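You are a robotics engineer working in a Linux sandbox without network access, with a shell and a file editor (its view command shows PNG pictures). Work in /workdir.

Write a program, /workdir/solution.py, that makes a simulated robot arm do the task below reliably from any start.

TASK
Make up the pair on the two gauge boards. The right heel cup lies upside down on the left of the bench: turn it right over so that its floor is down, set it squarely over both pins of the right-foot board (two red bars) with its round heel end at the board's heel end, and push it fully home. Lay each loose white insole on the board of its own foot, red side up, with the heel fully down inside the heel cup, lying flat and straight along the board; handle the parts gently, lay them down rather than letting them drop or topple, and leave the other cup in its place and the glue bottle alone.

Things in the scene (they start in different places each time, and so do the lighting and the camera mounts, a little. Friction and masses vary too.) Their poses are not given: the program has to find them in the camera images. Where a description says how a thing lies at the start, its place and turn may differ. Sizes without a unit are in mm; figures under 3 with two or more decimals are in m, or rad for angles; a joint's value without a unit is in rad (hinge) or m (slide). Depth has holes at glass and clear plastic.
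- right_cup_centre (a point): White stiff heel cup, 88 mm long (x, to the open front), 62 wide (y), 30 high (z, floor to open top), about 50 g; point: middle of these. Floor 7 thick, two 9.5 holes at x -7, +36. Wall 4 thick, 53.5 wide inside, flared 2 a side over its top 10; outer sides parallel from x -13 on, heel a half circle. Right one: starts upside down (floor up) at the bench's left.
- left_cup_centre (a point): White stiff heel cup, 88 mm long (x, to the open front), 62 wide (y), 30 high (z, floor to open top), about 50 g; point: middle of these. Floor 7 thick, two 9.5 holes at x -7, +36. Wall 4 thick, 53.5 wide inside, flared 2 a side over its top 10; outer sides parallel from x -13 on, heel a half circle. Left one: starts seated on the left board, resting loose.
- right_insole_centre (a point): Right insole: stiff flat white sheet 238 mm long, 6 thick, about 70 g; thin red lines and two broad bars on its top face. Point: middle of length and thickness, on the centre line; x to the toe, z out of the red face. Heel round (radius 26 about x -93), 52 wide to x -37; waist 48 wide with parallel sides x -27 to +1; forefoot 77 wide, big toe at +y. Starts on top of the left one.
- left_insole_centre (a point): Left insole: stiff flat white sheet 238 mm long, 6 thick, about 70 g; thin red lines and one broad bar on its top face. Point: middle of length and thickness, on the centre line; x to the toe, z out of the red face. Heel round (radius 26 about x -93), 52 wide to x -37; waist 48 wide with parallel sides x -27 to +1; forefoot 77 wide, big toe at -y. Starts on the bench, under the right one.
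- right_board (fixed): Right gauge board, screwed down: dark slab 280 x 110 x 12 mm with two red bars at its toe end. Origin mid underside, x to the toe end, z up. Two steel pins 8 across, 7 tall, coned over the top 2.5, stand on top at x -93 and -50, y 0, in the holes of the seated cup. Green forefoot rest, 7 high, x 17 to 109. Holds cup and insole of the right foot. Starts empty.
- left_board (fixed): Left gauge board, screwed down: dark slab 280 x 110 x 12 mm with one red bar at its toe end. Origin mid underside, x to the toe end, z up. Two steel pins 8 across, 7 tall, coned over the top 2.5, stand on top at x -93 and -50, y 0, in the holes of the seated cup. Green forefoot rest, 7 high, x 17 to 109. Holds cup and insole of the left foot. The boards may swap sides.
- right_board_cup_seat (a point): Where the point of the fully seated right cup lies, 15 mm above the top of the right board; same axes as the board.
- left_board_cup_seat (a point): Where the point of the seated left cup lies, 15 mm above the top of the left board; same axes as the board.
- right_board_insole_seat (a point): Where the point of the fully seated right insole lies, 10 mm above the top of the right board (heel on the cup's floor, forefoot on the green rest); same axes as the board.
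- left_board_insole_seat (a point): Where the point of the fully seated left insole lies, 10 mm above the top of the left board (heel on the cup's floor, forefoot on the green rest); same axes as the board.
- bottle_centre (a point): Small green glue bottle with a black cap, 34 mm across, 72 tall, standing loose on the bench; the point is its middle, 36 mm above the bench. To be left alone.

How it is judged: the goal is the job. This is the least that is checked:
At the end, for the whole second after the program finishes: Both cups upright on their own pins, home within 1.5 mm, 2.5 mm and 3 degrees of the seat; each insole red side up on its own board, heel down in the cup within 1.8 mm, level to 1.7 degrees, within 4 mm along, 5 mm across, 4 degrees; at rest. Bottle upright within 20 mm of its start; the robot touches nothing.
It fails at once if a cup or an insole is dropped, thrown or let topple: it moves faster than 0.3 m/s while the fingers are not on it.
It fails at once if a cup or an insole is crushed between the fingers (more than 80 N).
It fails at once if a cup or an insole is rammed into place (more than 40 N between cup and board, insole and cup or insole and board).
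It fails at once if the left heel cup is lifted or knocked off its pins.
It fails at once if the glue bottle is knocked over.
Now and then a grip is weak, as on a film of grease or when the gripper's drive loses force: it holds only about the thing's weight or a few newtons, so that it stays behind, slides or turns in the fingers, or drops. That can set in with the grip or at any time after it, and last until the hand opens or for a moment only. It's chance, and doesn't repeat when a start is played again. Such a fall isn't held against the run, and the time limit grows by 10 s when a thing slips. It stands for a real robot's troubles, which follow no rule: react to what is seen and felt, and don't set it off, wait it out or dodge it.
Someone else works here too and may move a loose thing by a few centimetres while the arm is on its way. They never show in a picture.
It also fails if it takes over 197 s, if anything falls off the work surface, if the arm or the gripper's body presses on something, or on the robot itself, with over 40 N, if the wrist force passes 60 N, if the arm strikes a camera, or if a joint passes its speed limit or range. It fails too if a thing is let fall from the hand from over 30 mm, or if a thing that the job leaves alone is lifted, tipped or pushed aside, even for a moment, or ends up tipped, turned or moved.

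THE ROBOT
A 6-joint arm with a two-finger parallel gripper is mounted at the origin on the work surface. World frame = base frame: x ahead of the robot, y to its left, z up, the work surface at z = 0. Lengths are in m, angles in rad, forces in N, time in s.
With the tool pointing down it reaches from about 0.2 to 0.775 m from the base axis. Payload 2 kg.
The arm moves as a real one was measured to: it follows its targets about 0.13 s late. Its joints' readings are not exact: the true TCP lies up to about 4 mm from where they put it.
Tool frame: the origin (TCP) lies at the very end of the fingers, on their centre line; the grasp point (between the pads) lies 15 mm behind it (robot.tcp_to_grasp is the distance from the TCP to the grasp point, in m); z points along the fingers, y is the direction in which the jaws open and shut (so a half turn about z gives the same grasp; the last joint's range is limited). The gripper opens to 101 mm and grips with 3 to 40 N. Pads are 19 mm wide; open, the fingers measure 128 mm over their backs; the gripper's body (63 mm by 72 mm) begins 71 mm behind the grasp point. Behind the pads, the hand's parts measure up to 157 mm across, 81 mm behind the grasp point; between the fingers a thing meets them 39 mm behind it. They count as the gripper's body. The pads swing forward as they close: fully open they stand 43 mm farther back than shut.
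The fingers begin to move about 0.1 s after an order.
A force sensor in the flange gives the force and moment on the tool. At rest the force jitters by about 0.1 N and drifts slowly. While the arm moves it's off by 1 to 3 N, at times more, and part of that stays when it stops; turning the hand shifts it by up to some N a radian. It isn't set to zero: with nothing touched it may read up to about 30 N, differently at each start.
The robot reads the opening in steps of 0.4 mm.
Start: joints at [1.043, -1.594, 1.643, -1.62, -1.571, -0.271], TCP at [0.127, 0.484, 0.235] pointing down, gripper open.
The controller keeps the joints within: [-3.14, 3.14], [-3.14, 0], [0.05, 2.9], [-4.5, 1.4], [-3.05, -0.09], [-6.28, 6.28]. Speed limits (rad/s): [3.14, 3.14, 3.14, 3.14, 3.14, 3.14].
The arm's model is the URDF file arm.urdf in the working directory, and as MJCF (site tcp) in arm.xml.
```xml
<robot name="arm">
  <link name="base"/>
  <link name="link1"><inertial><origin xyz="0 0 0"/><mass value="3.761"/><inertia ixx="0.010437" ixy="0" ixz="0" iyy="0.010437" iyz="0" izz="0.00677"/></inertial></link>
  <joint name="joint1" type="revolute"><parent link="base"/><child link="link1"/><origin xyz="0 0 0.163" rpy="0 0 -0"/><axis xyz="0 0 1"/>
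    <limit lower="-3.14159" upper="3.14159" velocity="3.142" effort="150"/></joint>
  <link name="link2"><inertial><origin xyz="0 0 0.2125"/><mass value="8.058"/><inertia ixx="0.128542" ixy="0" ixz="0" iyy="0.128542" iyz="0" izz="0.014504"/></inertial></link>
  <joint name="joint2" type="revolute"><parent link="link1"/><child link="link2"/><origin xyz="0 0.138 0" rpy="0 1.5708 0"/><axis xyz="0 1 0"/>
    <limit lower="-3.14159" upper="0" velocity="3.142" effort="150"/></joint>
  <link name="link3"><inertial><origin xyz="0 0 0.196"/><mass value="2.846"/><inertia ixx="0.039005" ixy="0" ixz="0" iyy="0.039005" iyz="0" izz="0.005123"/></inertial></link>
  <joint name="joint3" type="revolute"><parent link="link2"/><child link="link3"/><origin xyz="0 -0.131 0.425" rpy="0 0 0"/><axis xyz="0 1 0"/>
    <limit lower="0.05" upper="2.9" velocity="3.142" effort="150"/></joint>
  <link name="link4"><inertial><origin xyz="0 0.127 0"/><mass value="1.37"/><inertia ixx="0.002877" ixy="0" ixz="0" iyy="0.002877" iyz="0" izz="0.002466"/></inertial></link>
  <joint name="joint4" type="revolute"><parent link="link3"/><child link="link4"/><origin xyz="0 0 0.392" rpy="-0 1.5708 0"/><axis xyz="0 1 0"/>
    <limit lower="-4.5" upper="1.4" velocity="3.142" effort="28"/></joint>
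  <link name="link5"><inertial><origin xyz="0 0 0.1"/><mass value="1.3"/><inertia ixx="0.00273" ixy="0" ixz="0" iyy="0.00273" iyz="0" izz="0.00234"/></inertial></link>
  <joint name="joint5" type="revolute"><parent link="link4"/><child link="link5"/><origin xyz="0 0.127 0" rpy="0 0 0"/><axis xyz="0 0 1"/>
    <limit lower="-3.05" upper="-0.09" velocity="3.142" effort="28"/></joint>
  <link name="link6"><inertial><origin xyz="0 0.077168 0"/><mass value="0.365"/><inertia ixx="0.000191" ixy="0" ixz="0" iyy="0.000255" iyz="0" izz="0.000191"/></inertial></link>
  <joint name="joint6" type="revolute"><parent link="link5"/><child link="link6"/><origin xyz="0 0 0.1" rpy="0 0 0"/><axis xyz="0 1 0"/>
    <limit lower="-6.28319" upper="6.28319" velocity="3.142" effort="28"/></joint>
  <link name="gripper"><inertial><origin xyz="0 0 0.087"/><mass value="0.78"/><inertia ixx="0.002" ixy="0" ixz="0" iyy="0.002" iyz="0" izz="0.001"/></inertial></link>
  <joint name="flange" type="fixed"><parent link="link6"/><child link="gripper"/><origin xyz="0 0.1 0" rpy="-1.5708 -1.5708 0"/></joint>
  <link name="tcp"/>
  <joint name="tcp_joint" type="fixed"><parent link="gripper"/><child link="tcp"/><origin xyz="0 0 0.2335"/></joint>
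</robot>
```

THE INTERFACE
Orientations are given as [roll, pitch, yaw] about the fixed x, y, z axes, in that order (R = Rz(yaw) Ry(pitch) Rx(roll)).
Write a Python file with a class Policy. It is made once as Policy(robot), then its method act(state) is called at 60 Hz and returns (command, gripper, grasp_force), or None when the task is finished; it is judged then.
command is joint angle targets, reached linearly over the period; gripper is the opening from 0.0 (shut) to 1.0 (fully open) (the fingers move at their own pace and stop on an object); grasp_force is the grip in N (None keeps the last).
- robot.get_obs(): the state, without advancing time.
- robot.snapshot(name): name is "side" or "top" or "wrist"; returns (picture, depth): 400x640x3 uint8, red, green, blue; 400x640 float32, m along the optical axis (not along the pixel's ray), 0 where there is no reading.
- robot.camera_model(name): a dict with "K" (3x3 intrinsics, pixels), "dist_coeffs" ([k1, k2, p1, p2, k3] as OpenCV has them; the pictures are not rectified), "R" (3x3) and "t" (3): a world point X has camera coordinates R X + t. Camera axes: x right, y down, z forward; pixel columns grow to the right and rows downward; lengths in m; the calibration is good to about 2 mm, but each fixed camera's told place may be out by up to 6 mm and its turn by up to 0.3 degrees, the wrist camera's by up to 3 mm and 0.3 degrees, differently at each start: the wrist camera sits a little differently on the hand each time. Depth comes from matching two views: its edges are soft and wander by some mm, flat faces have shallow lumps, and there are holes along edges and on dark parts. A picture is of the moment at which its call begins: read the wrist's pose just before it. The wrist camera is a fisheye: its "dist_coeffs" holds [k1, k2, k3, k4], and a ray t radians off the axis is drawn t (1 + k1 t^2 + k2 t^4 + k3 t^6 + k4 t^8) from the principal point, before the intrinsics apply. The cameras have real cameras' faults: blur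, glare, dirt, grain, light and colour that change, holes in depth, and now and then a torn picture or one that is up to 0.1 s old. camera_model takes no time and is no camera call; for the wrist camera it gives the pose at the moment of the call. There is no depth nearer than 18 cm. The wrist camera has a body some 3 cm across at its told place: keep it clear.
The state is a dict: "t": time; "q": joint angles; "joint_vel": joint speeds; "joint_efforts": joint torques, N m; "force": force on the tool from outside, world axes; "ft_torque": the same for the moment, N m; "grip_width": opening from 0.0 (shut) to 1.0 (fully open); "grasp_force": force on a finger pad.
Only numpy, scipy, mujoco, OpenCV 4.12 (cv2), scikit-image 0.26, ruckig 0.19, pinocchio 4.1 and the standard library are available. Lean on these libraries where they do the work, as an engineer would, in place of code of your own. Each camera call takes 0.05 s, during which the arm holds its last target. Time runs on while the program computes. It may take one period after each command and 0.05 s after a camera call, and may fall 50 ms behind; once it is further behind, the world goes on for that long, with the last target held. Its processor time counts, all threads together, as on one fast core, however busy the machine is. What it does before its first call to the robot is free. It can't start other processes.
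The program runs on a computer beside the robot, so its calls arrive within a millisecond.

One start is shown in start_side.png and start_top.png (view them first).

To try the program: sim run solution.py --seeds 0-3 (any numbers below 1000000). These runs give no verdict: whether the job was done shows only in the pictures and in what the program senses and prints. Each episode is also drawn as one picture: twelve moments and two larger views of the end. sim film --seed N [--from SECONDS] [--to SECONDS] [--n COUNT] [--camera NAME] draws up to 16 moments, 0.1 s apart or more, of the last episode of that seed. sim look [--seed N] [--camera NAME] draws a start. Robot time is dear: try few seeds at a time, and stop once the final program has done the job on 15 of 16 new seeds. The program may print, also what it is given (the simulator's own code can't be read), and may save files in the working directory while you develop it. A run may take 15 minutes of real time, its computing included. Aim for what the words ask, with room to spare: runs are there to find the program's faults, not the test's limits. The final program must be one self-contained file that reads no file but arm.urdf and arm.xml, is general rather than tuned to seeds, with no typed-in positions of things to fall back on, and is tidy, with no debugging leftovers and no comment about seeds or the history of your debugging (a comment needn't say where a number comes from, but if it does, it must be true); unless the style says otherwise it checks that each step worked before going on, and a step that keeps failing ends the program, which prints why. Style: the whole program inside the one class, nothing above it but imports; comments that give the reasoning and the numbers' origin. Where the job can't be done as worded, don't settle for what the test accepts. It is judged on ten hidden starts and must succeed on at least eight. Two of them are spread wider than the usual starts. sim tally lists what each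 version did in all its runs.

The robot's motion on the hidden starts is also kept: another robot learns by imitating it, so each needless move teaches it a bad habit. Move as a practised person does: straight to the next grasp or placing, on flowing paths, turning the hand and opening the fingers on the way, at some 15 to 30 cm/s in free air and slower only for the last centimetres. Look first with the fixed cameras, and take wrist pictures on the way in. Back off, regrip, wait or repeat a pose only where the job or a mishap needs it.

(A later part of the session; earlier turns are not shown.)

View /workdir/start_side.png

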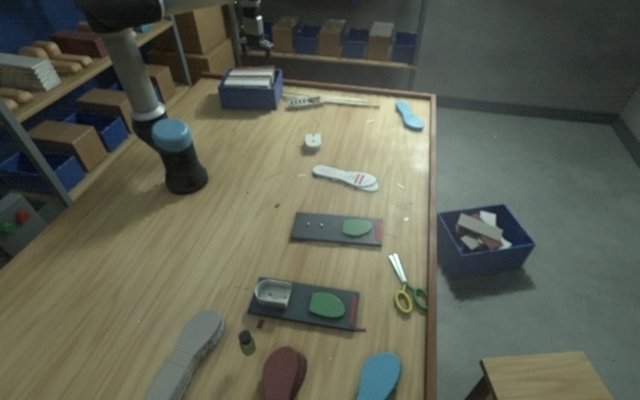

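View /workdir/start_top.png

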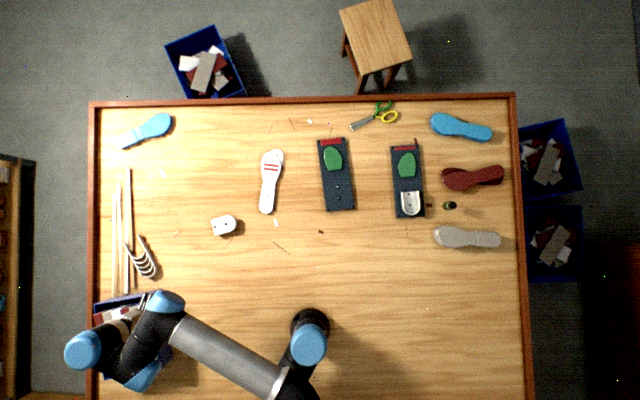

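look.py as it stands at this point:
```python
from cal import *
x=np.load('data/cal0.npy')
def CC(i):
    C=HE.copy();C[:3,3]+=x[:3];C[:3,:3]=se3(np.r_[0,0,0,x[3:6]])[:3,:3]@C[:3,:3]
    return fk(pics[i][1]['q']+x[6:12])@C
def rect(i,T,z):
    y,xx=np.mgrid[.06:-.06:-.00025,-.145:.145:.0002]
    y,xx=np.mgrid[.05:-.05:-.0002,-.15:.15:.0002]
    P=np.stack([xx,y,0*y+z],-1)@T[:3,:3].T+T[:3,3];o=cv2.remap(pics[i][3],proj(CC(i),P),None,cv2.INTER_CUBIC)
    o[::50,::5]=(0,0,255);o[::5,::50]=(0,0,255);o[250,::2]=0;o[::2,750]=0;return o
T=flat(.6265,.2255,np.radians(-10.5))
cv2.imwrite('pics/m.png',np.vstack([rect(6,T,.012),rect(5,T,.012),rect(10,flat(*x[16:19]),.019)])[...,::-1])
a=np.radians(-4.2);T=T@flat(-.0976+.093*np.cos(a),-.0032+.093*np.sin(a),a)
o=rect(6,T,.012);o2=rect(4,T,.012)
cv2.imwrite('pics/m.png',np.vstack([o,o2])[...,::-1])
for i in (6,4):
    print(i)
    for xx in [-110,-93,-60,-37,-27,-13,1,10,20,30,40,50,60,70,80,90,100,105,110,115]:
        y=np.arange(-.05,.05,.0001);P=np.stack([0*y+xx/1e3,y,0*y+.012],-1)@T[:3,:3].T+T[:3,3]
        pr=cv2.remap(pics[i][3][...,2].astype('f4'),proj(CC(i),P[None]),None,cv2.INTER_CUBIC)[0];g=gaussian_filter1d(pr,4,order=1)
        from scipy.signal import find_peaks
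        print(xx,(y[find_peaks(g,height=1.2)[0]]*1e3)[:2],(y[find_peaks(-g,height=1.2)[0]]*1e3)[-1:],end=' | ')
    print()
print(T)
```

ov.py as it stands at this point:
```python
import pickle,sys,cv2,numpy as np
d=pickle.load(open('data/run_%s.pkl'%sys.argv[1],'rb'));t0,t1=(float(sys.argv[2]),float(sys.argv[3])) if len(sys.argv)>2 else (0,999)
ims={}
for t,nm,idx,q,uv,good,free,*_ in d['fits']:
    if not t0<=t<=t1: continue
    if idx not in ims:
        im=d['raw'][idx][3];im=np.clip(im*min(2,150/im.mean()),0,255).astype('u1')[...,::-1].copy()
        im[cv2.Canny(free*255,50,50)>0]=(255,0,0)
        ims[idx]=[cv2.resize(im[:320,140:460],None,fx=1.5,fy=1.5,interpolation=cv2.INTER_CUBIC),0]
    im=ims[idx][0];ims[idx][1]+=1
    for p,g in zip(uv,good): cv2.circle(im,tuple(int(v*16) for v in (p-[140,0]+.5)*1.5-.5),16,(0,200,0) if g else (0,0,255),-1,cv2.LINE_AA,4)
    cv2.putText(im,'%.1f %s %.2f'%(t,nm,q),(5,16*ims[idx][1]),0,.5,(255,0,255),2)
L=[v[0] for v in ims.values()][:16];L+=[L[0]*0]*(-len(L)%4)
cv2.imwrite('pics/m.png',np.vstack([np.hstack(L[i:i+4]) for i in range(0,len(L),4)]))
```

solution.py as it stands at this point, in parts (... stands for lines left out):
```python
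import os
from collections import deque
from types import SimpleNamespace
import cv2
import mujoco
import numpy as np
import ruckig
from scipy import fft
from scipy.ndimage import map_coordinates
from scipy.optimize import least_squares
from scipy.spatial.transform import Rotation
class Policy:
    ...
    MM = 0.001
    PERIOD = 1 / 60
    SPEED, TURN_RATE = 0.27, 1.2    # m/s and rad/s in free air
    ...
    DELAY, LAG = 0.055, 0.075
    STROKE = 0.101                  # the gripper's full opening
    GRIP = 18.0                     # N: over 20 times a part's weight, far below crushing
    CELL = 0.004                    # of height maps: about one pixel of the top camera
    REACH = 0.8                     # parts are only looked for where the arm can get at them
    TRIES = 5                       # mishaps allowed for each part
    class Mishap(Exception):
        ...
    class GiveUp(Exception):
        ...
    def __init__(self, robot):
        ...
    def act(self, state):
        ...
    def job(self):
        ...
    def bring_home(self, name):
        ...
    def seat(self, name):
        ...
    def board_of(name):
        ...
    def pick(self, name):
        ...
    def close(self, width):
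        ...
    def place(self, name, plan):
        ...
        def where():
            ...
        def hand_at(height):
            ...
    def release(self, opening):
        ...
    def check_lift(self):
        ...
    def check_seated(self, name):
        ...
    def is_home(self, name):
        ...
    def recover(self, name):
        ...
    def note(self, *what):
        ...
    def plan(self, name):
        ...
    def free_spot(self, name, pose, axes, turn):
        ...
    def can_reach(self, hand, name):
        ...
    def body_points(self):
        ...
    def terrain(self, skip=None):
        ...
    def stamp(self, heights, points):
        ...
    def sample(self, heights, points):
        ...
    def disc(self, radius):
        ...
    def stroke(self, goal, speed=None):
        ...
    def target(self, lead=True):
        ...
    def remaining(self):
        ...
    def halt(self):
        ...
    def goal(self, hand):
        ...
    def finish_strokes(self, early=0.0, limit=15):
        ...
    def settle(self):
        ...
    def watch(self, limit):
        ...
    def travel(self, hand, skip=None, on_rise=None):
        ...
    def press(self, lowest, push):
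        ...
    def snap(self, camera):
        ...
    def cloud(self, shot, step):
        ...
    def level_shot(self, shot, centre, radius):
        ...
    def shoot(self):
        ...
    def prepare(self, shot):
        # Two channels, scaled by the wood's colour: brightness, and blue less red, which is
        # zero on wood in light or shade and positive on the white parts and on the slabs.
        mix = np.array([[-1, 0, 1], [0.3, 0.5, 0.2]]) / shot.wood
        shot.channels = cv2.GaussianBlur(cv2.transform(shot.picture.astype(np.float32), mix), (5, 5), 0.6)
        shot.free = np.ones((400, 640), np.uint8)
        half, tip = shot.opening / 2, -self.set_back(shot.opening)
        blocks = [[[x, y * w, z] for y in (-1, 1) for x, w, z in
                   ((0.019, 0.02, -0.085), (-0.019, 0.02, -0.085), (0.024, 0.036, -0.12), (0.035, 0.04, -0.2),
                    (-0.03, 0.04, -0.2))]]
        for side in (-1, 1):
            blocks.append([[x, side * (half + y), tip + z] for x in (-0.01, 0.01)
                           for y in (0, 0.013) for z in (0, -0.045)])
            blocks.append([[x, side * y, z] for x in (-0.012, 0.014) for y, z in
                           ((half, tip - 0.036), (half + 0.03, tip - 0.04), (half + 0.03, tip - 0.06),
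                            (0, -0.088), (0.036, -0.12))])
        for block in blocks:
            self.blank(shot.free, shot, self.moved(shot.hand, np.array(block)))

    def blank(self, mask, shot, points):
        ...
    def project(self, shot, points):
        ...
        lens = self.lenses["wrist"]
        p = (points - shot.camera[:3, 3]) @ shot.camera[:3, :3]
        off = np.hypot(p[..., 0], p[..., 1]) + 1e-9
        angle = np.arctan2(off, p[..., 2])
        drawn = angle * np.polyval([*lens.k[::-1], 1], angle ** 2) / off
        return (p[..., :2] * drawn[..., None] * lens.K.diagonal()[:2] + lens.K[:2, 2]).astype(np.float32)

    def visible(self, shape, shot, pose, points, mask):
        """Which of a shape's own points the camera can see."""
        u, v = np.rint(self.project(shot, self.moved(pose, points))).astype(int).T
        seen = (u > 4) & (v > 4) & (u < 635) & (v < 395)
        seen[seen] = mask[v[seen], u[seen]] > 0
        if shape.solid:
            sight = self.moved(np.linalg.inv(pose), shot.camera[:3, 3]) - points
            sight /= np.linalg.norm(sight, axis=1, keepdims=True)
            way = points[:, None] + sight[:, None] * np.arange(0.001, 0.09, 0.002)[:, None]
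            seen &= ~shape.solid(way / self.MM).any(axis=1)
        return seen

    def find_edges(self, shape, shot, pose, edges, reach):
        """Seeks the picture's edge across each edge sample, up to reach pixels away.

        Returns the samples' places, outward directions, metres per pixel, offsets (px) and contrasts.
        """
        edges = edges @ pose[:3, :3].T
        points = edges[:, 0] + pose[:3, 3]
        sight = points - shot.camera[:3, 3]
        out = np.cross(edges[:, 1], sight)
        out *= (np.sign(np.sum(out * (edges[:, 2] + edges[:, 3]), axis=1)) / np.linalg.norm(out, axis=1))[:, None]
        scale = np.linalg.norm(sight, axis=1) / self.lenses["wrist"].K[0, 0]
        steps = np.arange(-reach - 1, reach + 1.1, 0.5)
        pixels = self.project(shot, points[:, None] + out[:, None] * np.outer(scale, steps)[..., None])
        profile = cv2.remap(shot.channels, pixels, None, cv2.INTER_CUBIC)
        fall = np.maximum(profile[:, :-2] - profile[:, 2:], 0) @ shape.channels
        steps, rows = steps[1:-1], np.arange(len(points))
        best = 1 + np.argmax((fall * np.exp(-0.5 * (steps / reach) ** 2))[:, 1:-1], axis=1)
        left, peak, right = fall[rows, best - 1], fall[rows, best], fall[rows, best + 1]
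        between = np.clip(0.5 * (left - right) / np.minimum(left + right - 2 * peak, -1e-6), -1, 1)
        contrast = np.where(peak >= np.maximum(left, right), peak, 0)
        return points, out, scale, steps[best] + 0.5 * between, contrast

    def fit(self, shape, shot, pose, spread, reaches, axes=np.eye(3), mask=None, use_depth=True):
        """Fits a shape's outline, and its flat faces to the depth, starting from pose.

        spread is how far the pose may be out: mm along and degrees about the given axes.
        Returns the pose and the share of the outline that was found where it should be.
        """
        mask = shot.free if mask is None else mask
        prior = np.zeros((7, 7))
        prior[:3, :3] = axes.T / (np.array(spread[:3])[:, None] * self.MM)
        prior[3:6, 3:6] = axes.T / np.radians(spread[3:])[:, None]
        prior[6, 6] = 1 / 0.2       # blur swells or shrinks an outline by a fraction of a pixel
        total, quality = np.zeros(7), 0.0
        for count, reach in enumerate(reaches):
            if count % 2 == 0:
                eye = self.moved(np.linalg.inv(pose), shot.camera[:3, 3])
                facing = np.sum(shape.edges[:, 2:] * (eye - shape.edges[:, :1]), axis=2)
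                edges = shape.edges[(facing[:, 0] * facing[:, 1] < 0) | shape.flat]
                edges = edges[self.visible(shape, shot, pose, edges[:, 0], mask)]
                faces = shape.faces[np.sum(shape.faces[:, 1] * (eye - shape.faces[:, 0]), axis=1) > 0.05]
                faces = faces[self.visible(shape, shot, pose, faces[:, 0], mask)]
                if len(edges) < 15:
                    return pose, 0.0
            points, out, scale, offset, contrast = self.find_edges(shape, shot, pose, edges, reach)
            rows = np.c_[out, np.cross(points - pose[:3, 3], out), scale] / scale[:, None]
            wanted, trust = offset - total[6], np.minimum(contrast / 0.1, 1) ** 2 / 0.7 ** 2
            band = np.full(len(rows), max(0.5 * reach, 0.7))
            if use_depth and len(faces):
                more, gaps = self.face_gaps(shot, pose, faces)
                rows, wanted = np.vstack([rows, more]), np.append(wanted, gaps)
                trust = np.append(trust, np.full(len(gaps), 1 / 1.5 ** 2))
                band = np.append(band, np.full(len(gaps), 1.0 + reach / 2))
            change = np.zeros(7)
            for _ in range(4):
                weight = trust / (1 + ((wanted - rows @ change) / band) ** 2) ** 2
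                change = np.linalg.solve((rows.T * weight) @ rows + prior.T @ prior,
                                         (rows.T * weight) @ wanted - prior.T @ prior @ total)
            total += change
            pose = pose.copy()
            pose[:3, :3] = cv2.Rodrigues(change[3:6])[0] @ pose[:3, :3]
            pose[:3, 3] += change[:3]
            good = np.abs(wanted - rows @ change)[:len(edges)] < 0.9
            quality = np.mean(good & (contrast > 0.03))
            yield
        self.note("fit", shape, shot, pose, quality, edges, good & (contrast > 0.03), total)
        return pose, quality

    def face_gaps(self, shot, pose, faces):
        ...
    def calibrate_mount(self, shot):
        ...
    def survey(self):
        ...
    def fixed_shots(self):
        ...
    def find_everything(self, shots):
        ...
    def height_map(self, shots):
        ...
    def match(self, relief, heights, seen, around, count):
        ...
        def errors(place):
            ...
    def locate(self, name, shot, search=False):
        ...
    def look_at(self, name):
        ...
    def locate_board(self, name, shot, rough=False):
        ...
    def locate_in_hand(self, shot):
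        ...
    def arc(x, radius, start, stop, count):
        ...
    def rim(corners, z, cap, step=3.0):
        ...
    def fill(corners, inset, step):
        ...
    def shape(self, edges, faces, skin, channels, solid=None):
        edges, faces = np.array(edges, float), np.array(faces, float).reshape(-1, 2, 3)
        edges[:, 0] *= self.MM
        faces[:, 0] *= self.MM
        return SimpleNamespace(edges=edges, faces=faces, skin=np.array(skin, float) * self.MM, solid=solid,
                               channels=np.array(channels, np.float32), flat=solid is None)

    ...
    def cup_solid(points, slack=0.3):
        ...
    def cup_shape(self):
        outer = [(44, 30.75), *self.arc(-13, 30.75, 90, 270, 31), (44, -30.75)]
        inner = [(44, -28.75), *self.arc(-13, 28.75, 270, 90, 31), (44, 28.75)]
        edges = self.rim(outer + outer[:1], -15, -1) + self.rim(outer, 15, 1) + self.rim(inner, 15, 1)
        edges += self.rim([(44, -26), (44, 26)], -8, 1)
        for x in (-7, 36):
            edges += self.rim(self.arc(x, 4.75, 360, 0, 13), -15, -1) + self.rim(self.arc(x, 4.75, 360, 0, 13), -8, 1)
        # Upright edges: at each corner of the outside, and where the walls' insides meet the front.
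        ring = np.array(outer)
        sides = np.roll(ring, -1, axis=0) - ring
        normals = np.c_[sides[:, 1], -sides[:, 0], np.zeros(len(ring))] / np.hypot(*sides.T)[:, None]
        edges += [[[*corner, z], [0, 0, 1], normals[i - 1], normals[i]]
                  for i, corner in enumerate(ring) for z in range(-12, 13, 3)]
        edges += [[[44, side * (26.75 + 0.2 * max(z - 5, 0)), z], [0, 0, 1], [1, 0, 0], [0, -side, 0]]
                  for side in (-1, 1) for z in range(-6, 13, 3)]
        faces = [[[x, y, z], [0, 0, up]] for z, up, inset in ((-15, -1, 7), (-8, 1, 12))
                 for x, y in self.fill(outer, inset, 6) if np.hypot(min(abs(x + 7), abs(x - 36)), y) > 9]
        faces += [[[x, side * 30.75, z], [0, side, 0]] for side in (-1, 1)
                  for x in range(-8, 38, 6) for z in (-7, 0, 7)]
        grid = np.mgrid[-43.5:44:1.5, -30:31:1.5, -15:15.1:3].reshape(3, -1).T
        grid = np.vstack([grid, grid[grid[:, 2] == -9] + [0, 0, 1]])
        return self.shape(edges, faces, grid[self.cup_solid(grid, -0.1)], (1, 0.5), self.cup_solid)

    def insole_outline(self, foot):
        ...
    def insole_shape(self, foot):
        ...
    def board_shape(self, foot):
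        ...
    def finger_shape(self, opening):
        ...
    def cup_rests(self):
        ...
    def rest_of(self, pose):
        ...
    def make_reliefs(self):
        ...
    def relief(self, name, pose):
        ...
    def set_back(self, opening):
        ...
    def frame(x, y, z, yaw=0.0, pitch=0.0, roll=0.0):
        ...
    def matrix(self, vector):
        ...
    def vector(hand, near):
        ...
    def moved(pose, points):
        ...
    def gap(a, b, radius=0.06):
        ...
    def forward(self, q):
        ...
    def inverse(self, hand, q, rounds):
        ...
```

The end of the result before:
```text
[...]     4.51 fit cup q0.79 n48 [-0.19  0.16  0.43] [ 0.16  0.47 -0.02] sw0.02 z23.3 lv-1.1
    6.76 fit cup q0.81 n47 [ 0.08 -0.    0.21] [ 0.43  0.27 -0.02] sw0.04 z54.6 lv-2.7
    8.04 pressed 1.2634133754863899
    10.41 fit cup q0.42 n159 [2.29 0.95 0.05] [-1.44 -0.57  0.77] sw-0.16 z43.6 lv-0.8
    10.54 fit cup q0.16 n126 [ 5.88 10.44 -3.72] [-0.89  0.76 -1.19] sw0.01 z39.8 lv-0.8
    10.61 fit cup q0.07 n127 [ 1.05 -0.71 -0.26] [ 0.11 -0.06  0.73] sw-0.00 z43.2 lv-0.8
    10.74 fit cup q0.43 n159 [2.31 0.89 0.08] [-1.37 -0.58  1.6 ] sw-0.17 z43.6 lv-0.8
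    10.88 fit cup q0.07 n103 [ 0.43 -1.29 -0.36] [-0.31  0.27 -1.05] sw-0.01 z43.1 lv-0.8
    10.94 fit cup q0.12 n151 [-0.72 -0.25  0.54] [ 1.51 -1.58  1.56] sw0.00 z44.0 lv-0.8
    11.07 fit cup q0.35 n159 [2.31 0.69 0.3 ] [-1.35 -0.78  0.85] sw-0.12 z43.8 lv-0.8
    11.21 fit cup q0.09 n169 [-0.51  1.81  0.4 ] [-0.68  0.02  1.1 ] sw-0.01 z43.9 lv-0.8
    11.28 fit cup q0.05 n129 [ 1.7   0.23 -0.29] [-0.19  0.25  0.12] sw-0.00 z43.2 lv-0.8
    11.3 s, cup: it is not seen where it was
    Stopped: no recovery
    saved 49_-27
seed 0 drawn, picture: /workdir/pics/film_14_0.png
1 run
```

```bash
cd /workdir; python ov.py 49_-27 0 10.45; sed -n 30,60p solution.py | cat -A | head -20
```

View /workdir/pics/m.png

View /workdir/pics/film_14_0.png

```text
    A hand "vector" is x, y, z, yaw, tilt, roll in the arm's own frame: yaw points$
    to the camera's side of the hand, and positive tilt lowers that side.$
    """$
$
    MM = 0.001$
    PERIOD = 1 / 60$
    SPEED, TURN_RATE = 0.27, 1.2    # m/s and rad/s in free air$
    # Fitted to logged moves: the arm's 0.13 s lag is a delay and a first-order lag.$
    DELAY, LAG = 0.055, 0.075$
    STROKE = 0.101                  # the gripper's full opening$
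    GRIP = 18.0                     # N: over 20 times a part's weight, far below crushing$
    CELL = 0.004                    # of height maps: about one pixel of the top camera$
    REACH = 0.8                     # parts are only looked for where the arm can get at them$
    TRIES = 5                       # mishaps allowed for each part$
$
    class Mishap(Exception):$
        """A step went wrong in a way that looking and trying again may mend."""$
$
    class GiveUp(Exception):$
        """The job cannot go on."""$
```

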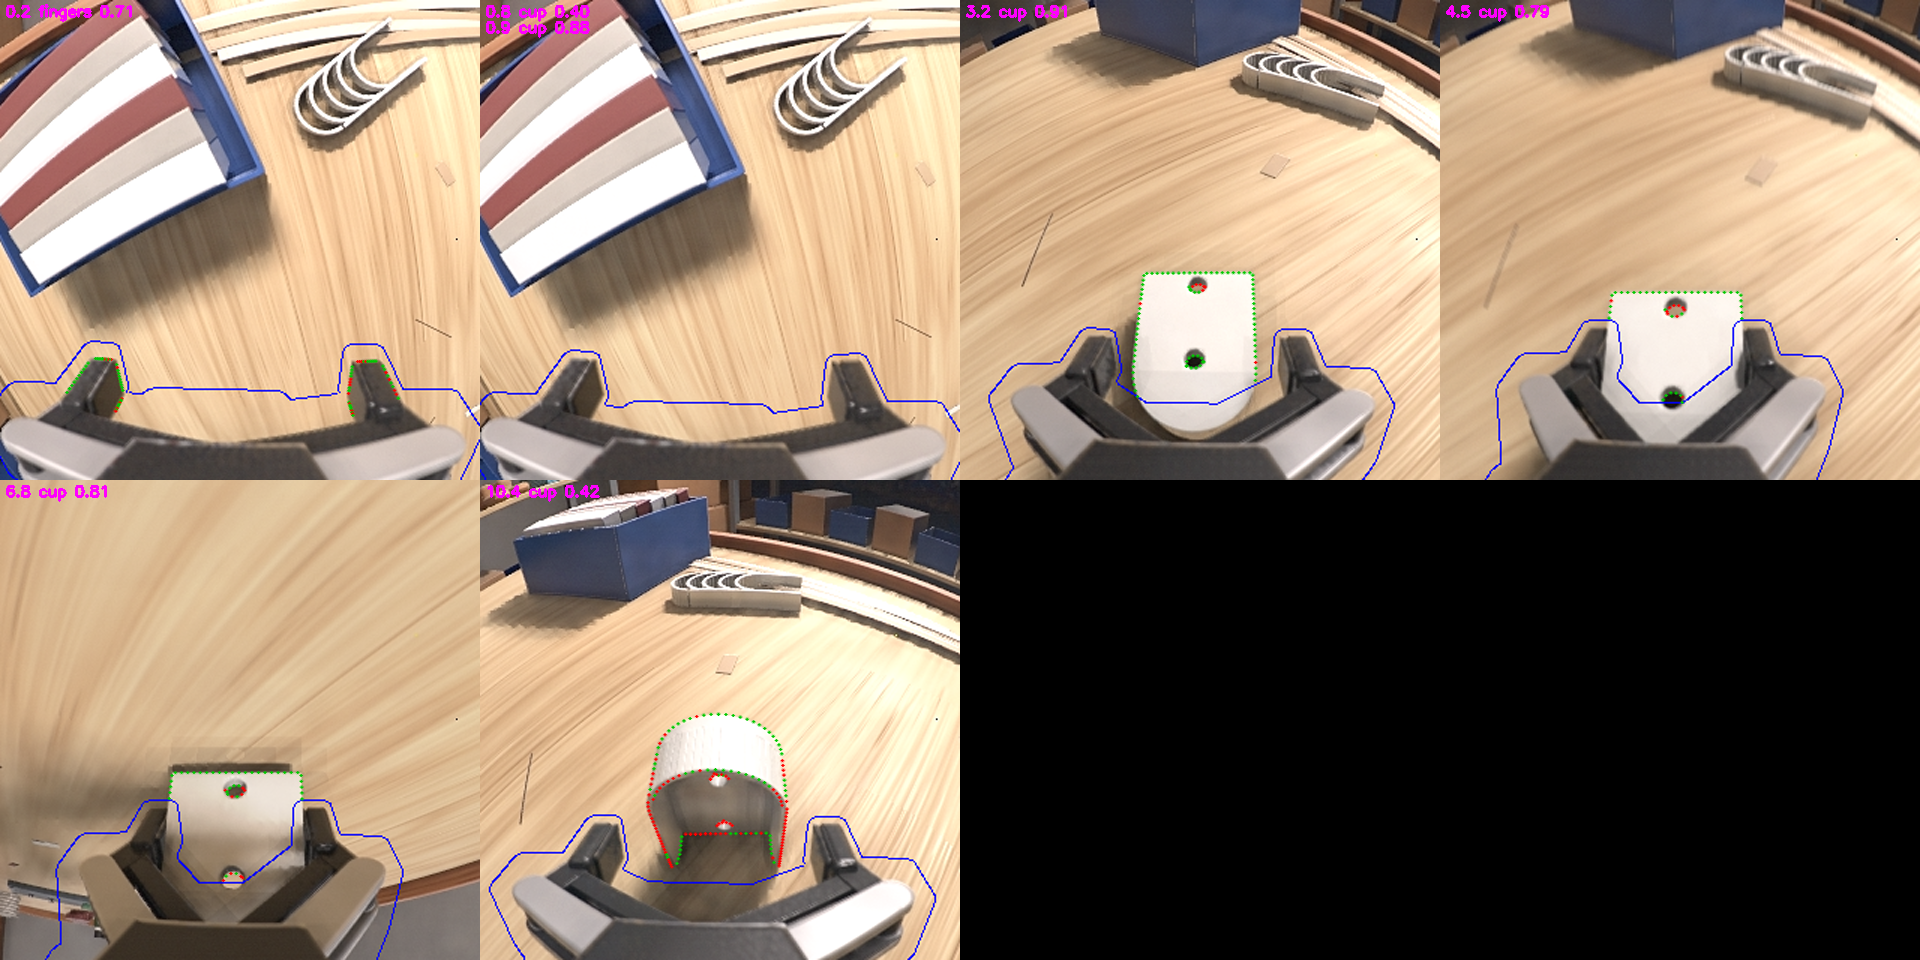

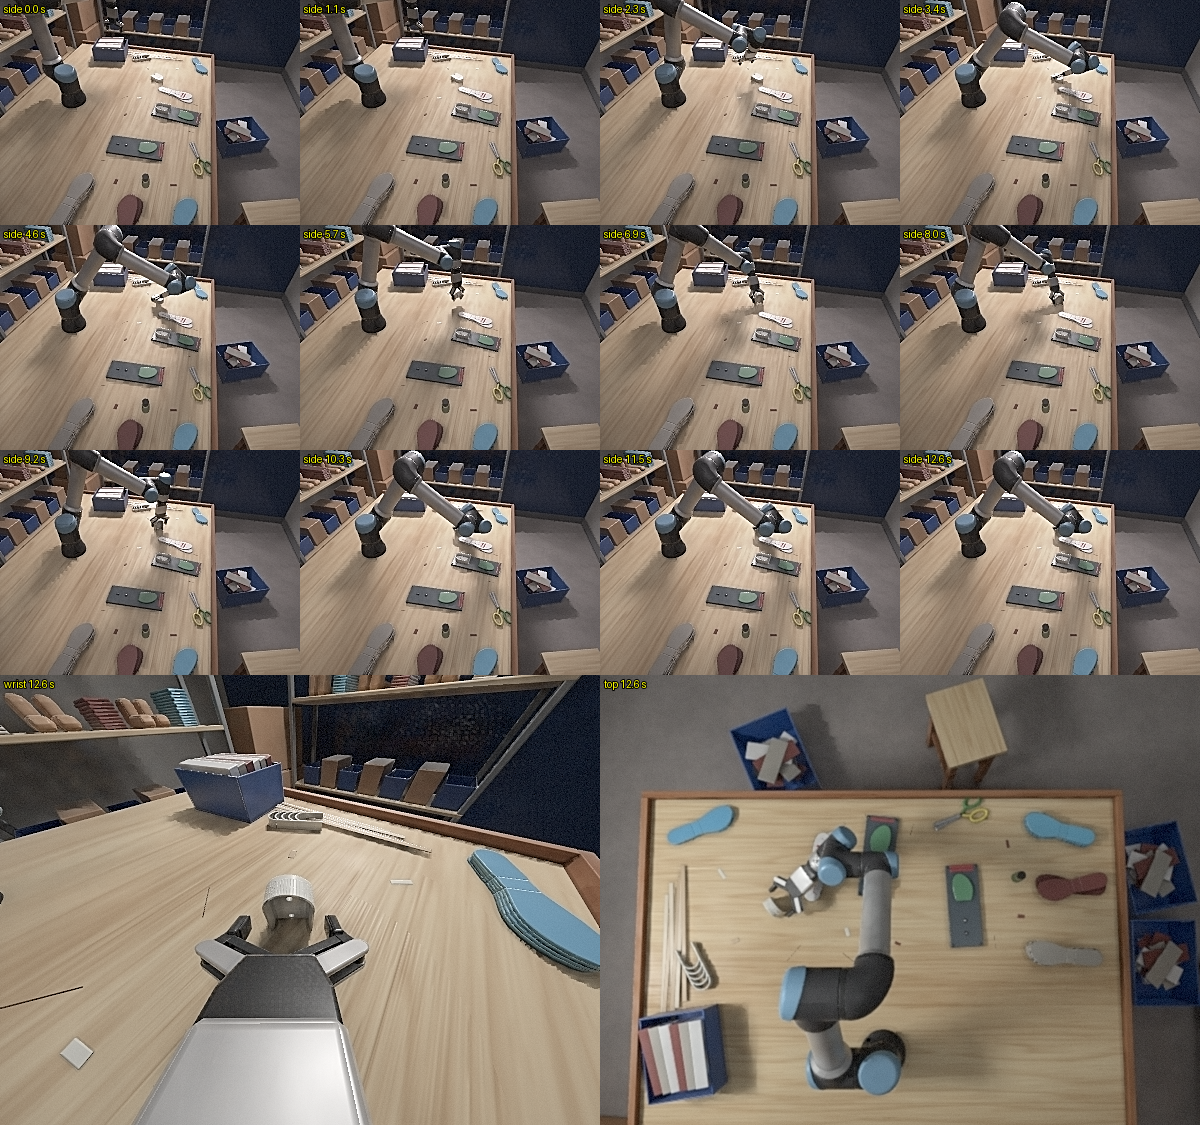

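```bash
cd /workdir; cat > look.py <<'E'
import pickle,cv2,numpy as np
d=pickle.load(open('data/run_49_-27.pkl','rb'))
f=[f for f in d['fits'] if f[0]>10][0]
im=d['raw'][f[2]][3][140:280,230:370].astype('f4');w=np.median(im.reshape(-1,3),0)
z=lambda a:cv2.resize(np.clip(a,0,255).astype('u1'),None,fx=4.5,fy=4.5,interpolation=cv2.INTER_CUBIC)
nw=(im[...,2]/w[2]-im[...,0]/w[0])*400+80
o=z(im);o2=o.copy()
for p,g in zip(f[4],f[5]): cv2.circle(o2,tuple(int(v) for v in (p-[230,140]+.5)*4.5-.5),1,(0,200,0) if g else (255,0,0),-1)
cv2.imwrite('pics/m.png',np.hstack([o,o2,z(np.dstack([nw]*3))])[...,::-1])
for st,q,o,h in d['log']:
    if 3.7<st['t']<4.3 or 7.3<st['t']<8.3: print(round(st['t'],2),round(st['grip_width']*101,1),round(st['grasp_force'],1),st['force'].round(1))
E
python look.py
```

View /workdir/pics/m.png

```text
3.71 79.6 0.0 [-3.4  0.1 -3.3]
3.73 79.6 0.0 [-4.2  0.5 -3.4]
3.74 79.6 0.0 [-3.8  0.5 -3.4]
3.76 79.6 0.0 [-3.2  0.7 -3. ]
3.77 79.6 0.0 [-3.3  0.2 -2.9]
3.79 79.6 0.0 [-3.2  0.2 -2.8]
3.81 79.6 0.0 [-3.2  0.2 -3.3]
3.83 79.6 0.0 [-3.1  0.2 -2.8]
3.84 79.6 0.0 [-3.1  0.1 -2.8]
3.86 79.6 0.0 [-3.1  0.1 -2.6]
3.88 79.6 0.0 [-2.9  0.1 -2.8]
3.89 78.5 0.0 [-3.   0.4 -3.1]
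3.91 76.6 0.0 [-2.9  0.6 -3.2]
3.92 74.4 0.0 [-3.3  0.5 -3.1]
3.94 72.2 0.0 [-3.3  0.6 -3.2]
3.96 70.4 0.0 [-3.1  0.4 -2.8]
3.98 68.2 0.0 [-3.1  0.3 -2.8]
3.99 66.0 0.0 [-3.2  0.8 -2.9]
4.01 63.8 0.0 [-3.1  0.7 -2.9]
4.03 62.0 11.6 [-0.6 -4.3  6.8]
4.04 62.0 19.9 [-3.1  0.2 -1.5]
4.06 62.0 20.0 [-3.2  0.6 -1.1]
4.08 62.0 20.0 [-3.5  0.6 -1.1]
4.09 62.0 20.0 [-3.3  0.7 -1.1]
4.11 62.0 20.0 [-3.3  0.7 -1.1]
4.12 62.0 20.0 [-3.4  0.5 -1. ]
4.14 62.0 20.0 [-3.5  0.3 -1.3]
4.16 62.0 20.0 [-3.3  0.2 -1.5]
4.17 62.0 20.0 [-3.2  0.9 -2.4]
4.19 62.0 19.9 [-3.3  0.3 -3.5]
4.21 62.0 19.9 [-2.9  0.4 -3.7]
4.22 62.0 19.9 [-2.7  0.1 -3.6]
4.24 62.0 19.9 [-2.9  0.1 -3.4]
4.26 62.0 19.9 [-2.4 -0.2 -3.9]
4.28 62.0 19.9 [-2.7  0.4 -3.9]
4.29 62.0 19.9 [-3.4  0.7 -4.6]
7.31 62.0 19.9 [ -1.8   1.6 -14.3]
7.33 62.0 19.9 [ -1.7   1.7 -14.3]
7.34 62.0 19.9 [ -1.7   1.2 -14.4]
7.36 62.0 19.9 [ -2.1   1.6 -14.2]
7.38 62.0 19.9 [ -1.7   1.9 -14.2]
7.39 62.0 19.9 [ -2.2   1.9 -13.7]
7.41 62.0 19.9 [ -2.4   1.8 -14. ]
7.42 62.0 19.9 [ -2.3   1.8 -14.3]
7.44 62.0 19.9 [ -2.3   1.7 -14.2]
7.46 62.0 19.9 [ -2.2   1.7 -13.9]
7.47 62.0 19.9 [ -1.8   1.7 -14.2]
7.49 62.0 19.9 [ -1.9   1.8 -13.8]
7.51 62.0 19.9 [ -2.    2.1 -14.1]
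7.53 62.0 19.9 [ -1.7   1.9 -14. ]
7.54 62.0 19.9 [ -1.6   2.4 -13.9]
7.56 62.0 19.9 [ -1.6   1.9 -13.9]
7.58 62.0 19.9 [ -1.7   2.1 -14.1]
7.59 62.0 19.9 [ -1.7   2.  -14.1]
7.61 62.0 19.9 [ -1.8   2.  -14.1]
7.62 62.0 19.9 [ -2.    2.2 -14.4]
7.64 62.0 20.0 [ -2.5   1.9 -11.4]
7.66 62.0 20.0 [ -2.6   2.  -10.8]
7.67 62.0 20.1 [-3.   1.9 -9.9]
7.69 62.0 20.1 [-2.8  2.1 -9.1]
7.71 62.0 20.2 [-3.2  1.9 -9. ]
7.72 62.0 20.2 [-3.   1.8 -9.8]
7.74 62.0 20.2 [ -2.6   2.  -10.3]
7.76 62.0 20.2 [ -2.2   2.1 -11. ]
7.78 62.0 20.1 [ -2.    2.  -11.3]
7.79 62.0 20.1 [ -1.8   2.1 -11.8]
7.81 62.0 20.1 [ -1.7   1.9 -11.9]
7.83 62.0 20.1 [ -1.7   2.  -11.9]
7.84 62.0 20.1 [ -1.6   2.  -11.8]
7.86 62.0 20.1 [ -1.7   1.9 -11.8]
7.88 62.0 20.1 [ -1.7   2.2 -12. ]
7.89 62.0 20.1 [ -1.6   2.  -11.6]
7.91 62.0 20.1 [ -1.8   1.9 -11.6]
7.92 62.0 20.1 [ -1.9   2.1 -11.4]
7.94 62.0 20.0 [ -1.9   2.2 -11.3]
7.96 62.0 20.0 [ -2.1   1.9 -11.2]
7.97 62.0 20.0 [ -2.2   1.9 -11.2]
7.99 62.0 20.0 [ -2.2   1.8 -11.1]
8.01 62.0 20.0 [ -2.2   1.9 -10.7]
8.03 62.0 20.0 [ -2.2   1.7 -10.7]
8.04 62.0 20.0 [ -2.5   2.1 -10.7]
8.06 62.0 20.0 [ -2.3   1.9 -10.7]
8.07 62.0 20.0 [ -2.2   2.1 -10.4]
8.09 62.0 20.1 [ -2.5   2.  -10.2]
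8.11 62.0 20.1 [ -2.4   1.8 -10.3]
8.12 62.0 20.1 [ -2.7   1.9 -10.2]
8.14 62.0 20.1 [-2.6  1.8 -9.8]
8.16 63.1 0.0 [ -1.4   1.7 -13.1]
8.18 64.9 0.0 [ -1.9   2.4 -13.3]
8.19 66.7 0.0 [ -1.9   2.3 -13.1]
8.21 68.9 0.0 [ -2.2   2.2 -13. ]
8.22 71.1 0.0 [ -2.    1.9 -13. ]
8.24 73.3 0.0 [ -2.2   2.  -12.9]
8.26 75.2 0.0 [ -1.7   2.  -13. ]
8.28 77.4 0.0 [ -1.9   2.2 -13.2]
8.29 79.6 0.0 [ -2.1   2.1 -13.3]
```

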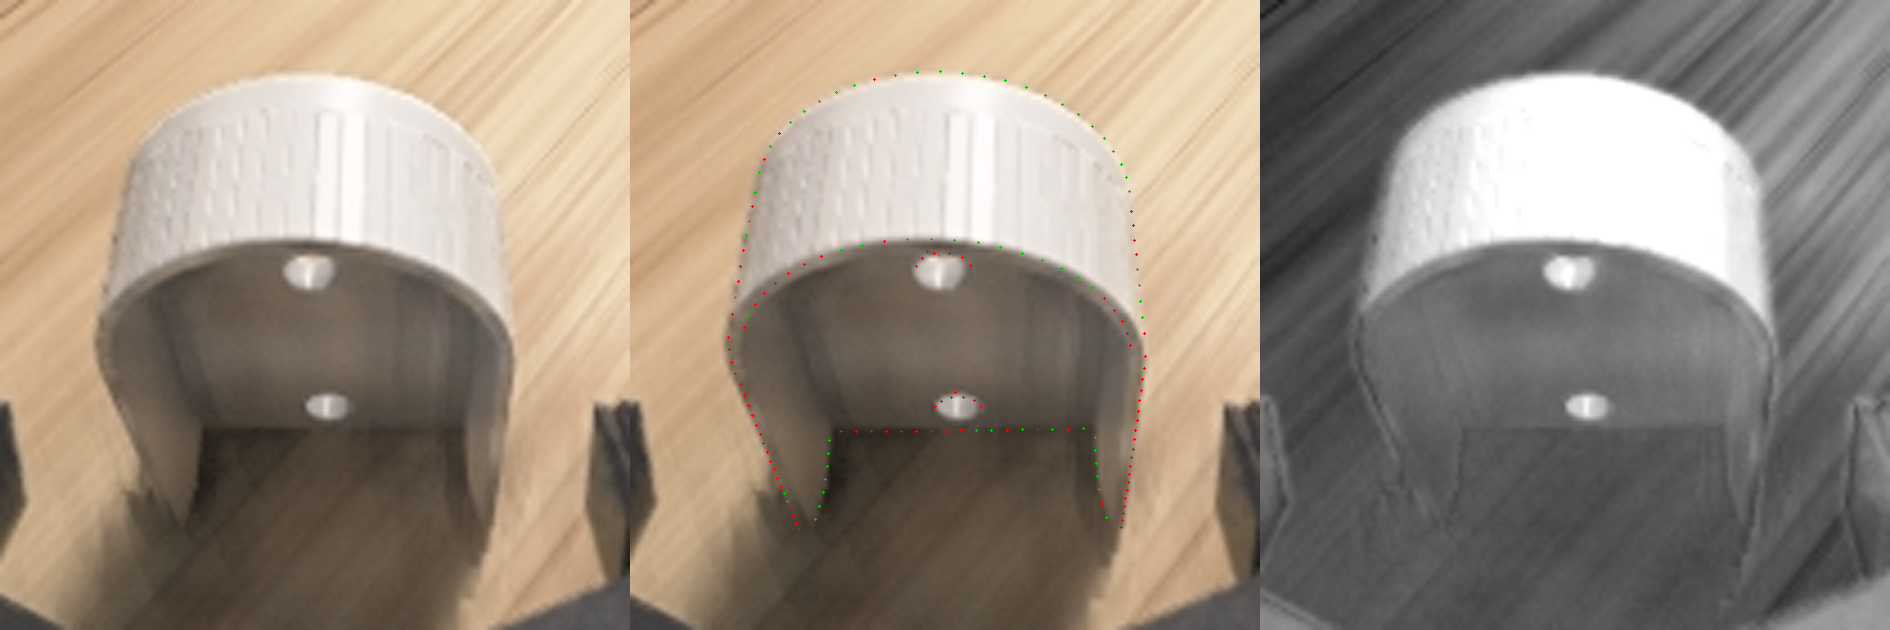

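```bash
cd /workdir; python - <<'E'
s=open('solution.py').read()
def rep(a,b,n=1):
    global s
    assert s.count(a)>=1,a
    s=s.replace(a,b)
rep("30.75","31")
rep("61.5,","62,")
rep('''        fall = np.maximum(profile[:, :-2] - profile[:, 2:], 0) @ shape.channels
''','''        fall = profile[:, :-2] - profile[:, 2:]
        # The cup's shaded walls take the bench's colour and may be lighter or darker than it.
        fall = (np.abs(fall) if shape.solid else np.maximum(fall, 0)) @ shape.channels
''')
rep("self.rim(outer, 15, 1) + self.rim(inner, 15, 1)","self.rim(outer, 15, 0) + self.rim(inner, 15, 1)")
rep("self.rim(self.arc(x, 4.75, 360, 0, 13), -15, -1) + self.rim(self.arc(x, 4.75, 360, 0, 13), -8, 1)","self.rim(self.arc(x, 4.75, 360, 0, 13), -15, 0) + self.rim(self.arc(x, 4.75, 360, 0, 13), -8, 0)")
rep("channels=np.array(channels, np.float32), flat=solid is None)","channels=np.array(channels, np.float32),\n                               marked=np.all(edges[:, 2] == edges[:, 3], axis=1))")
rep('''                edges = shape.edges[(facing[:, 0] * facing[:, 1] < 0) | shape.flat]
                edges = edges[self.visible(shape, shot, pose, edges[:, 0], mask)]
''','''                outline, marked = shape.edges[facing[:, 0] * facing[:, 1] < 0], shape.edges[shape.marked]
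                edges = np.vstack([outline[self.visible(shape, shot, pose, outline[:, 0], mask, True)],
                                   marked[self.visible(shape, shot, pose, marked[:, 0], mask)]])
''')
rep('''    def visible(self, shape, shot, pose, points, mask):
        """Which of a shape's own points the camera can see."""
''','''    def visible(self, shape, shot, pose, points, mask, clear_behind=False):
        """Which of a shape's own points the camera can see, if need be with none of the shape behind."""
''')
rep("np.arange(0.001, 0.09, 0.002)[:, None]","np.arange(-0.071 if clear_behind else 0.001,\n                                                               0.072, 0.002)[:, None]")
a=s.index("        blocks = [[[x, y * w, z]");b=s.index("        for block in blocks")
s=s[:a]+'''        # The body, the fingers and their links, as sized from wrist pictures.
        blocks = [[[x, y * w, z] for y in (-1, 1) for x, w, z in
                   ((0.010, 0.026, -0.086), (0.018, 0.034, -0.12), (0.034, 0.038, -0.19), (-0.03, 0.038, -0.19))]]
        for side in (-1, 1):
            blocks.append([[x, side * (half + y), tip + z] for x in (-0.009, 0.008)
                           for y in (0, 0.012) for z in (0, -0.04)])
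            blocks.append([[0.008, side * y, z] for y, z in
                           ((half, tip - 0.037), (half + 0.027, tip - 0.041), (half + 0.03, tip - 0.06),
                            (0.003, -0.084), (0.036, -0.125))])
'''+s[b:]
open('solution.py','w').write(s)
E
cat > refit.py <<'E'
import pickle,sys,cv2,numpy as np
from types import SimpleNamespace as NS
from solution import Policy
np.set_printoptions(precision=2,suppress=True,linewidth=170)
class R:
    def get_obs(s): return s.r[1]
    def camera_model(s,n): return s.r[2]
    def snapshot(s,n): return s.r[3:]
def run(g):
    try:
        while 1: next(g)
    except StopIteration as e: return e.value
class P(Policy):
    def note(s,k,*a):
        if k=='fit': s.last=a
def load(key):
    d=pickle.load(open('data/run_%s.pkl'%key,'rb'));p=P(R());p.now=0;p.mount=d['mount'];return d,p
def shot(d,p,i):
    p.robot.r=d['raw'][i];return run(p.shoot())
def draw(p,sh,txt=''):
    im=sh.picture;im=np.clip(im*min(2,150/im.mean()),0,255).astype('u1')[...,::-1].copy();im[cv2.Canny(sh.free*255,50,50)>0]=(255,0,0)
    im=cv2.resize(im[:320,140:460],None,fx=1.5,fy=1.5,interpolation=cv2.INTER_CUBIC)
    if p.last:
        shape,_,pose,q,edges,good,tot=p.last
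        for u,g in zip(p.project(sh,p.moved(pose,edges[:,0])),good): cv2.circle(im,tuple(int(v*16) for v in (u-[140,0]+.5)*1.5-.5),16,(0,200,0) if g else (0,0,255),-1,cv2.LINE_AA,4)
        txt+=' q%.2f'%q
    cv2.putText(im,txt,(5,16),0,.5,(255,0,255),2);return im
def sheet(L):
    L=L+[L[0]*0]*(-len(L)%4);cv2.imwrite('pics/m.png',np.vstack([np.hstack(L[i:i+4]) for i in range(0,len(L),4)]))
if __name__=='__main__':
    d,p=load(sys.argv[1]);L=[]
    for i,r in enumerate(d['raw']):
        if r[0]!='wrist' or i<5: continue
        sh=shot(d,p,i);p.last=None;f=[f for f in d['fits'] if f[2]==i]
        if f: run(p.fit(p.shapes[f[0][1]],sh,f[0][7],(5,5,2,2,2,5),(6,3,2,2)));print(i,p.last[3],p.last[6][:3]*1e3,np.degrees(p.last[6][3:6]),p.last[6][6])
        L.append(draw(p,sh,'%.1f'%r[1]['t']))
    sheet(L[:8])
E
python refit.py 49_-27
```

View /workdir/pics/m.png

```text
6 0.7948717948717948 [-0.39  0.16 -0.13] [-0.35 -0.14 -0.1 ] -0.08075816540872867
7 0.7536231884057971 [-0.16  0.33 -0.15] [-1.32 -0.16  0.65] -0.08277806777416775
8 0.8857142857142857 [ 0.41 -0.72 -0.65] [-0.52 -0.34 -0.32] -0.040741996750420124
9 0.8034682080924855 [ 0.07 -0.47  0.23] [ 1.47  0.71 -0.29] -0.010710907194727204
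10 0.7803468208092486 [ 0.18 -0.48  0.38] [ 1.39  0.71 -1.13] -0.022580940241743345
11 0.7803468208092486 [ 0.18 -0.25  0.11] [ 1.35  0.91 -0.45] -0.03939709305968886
```

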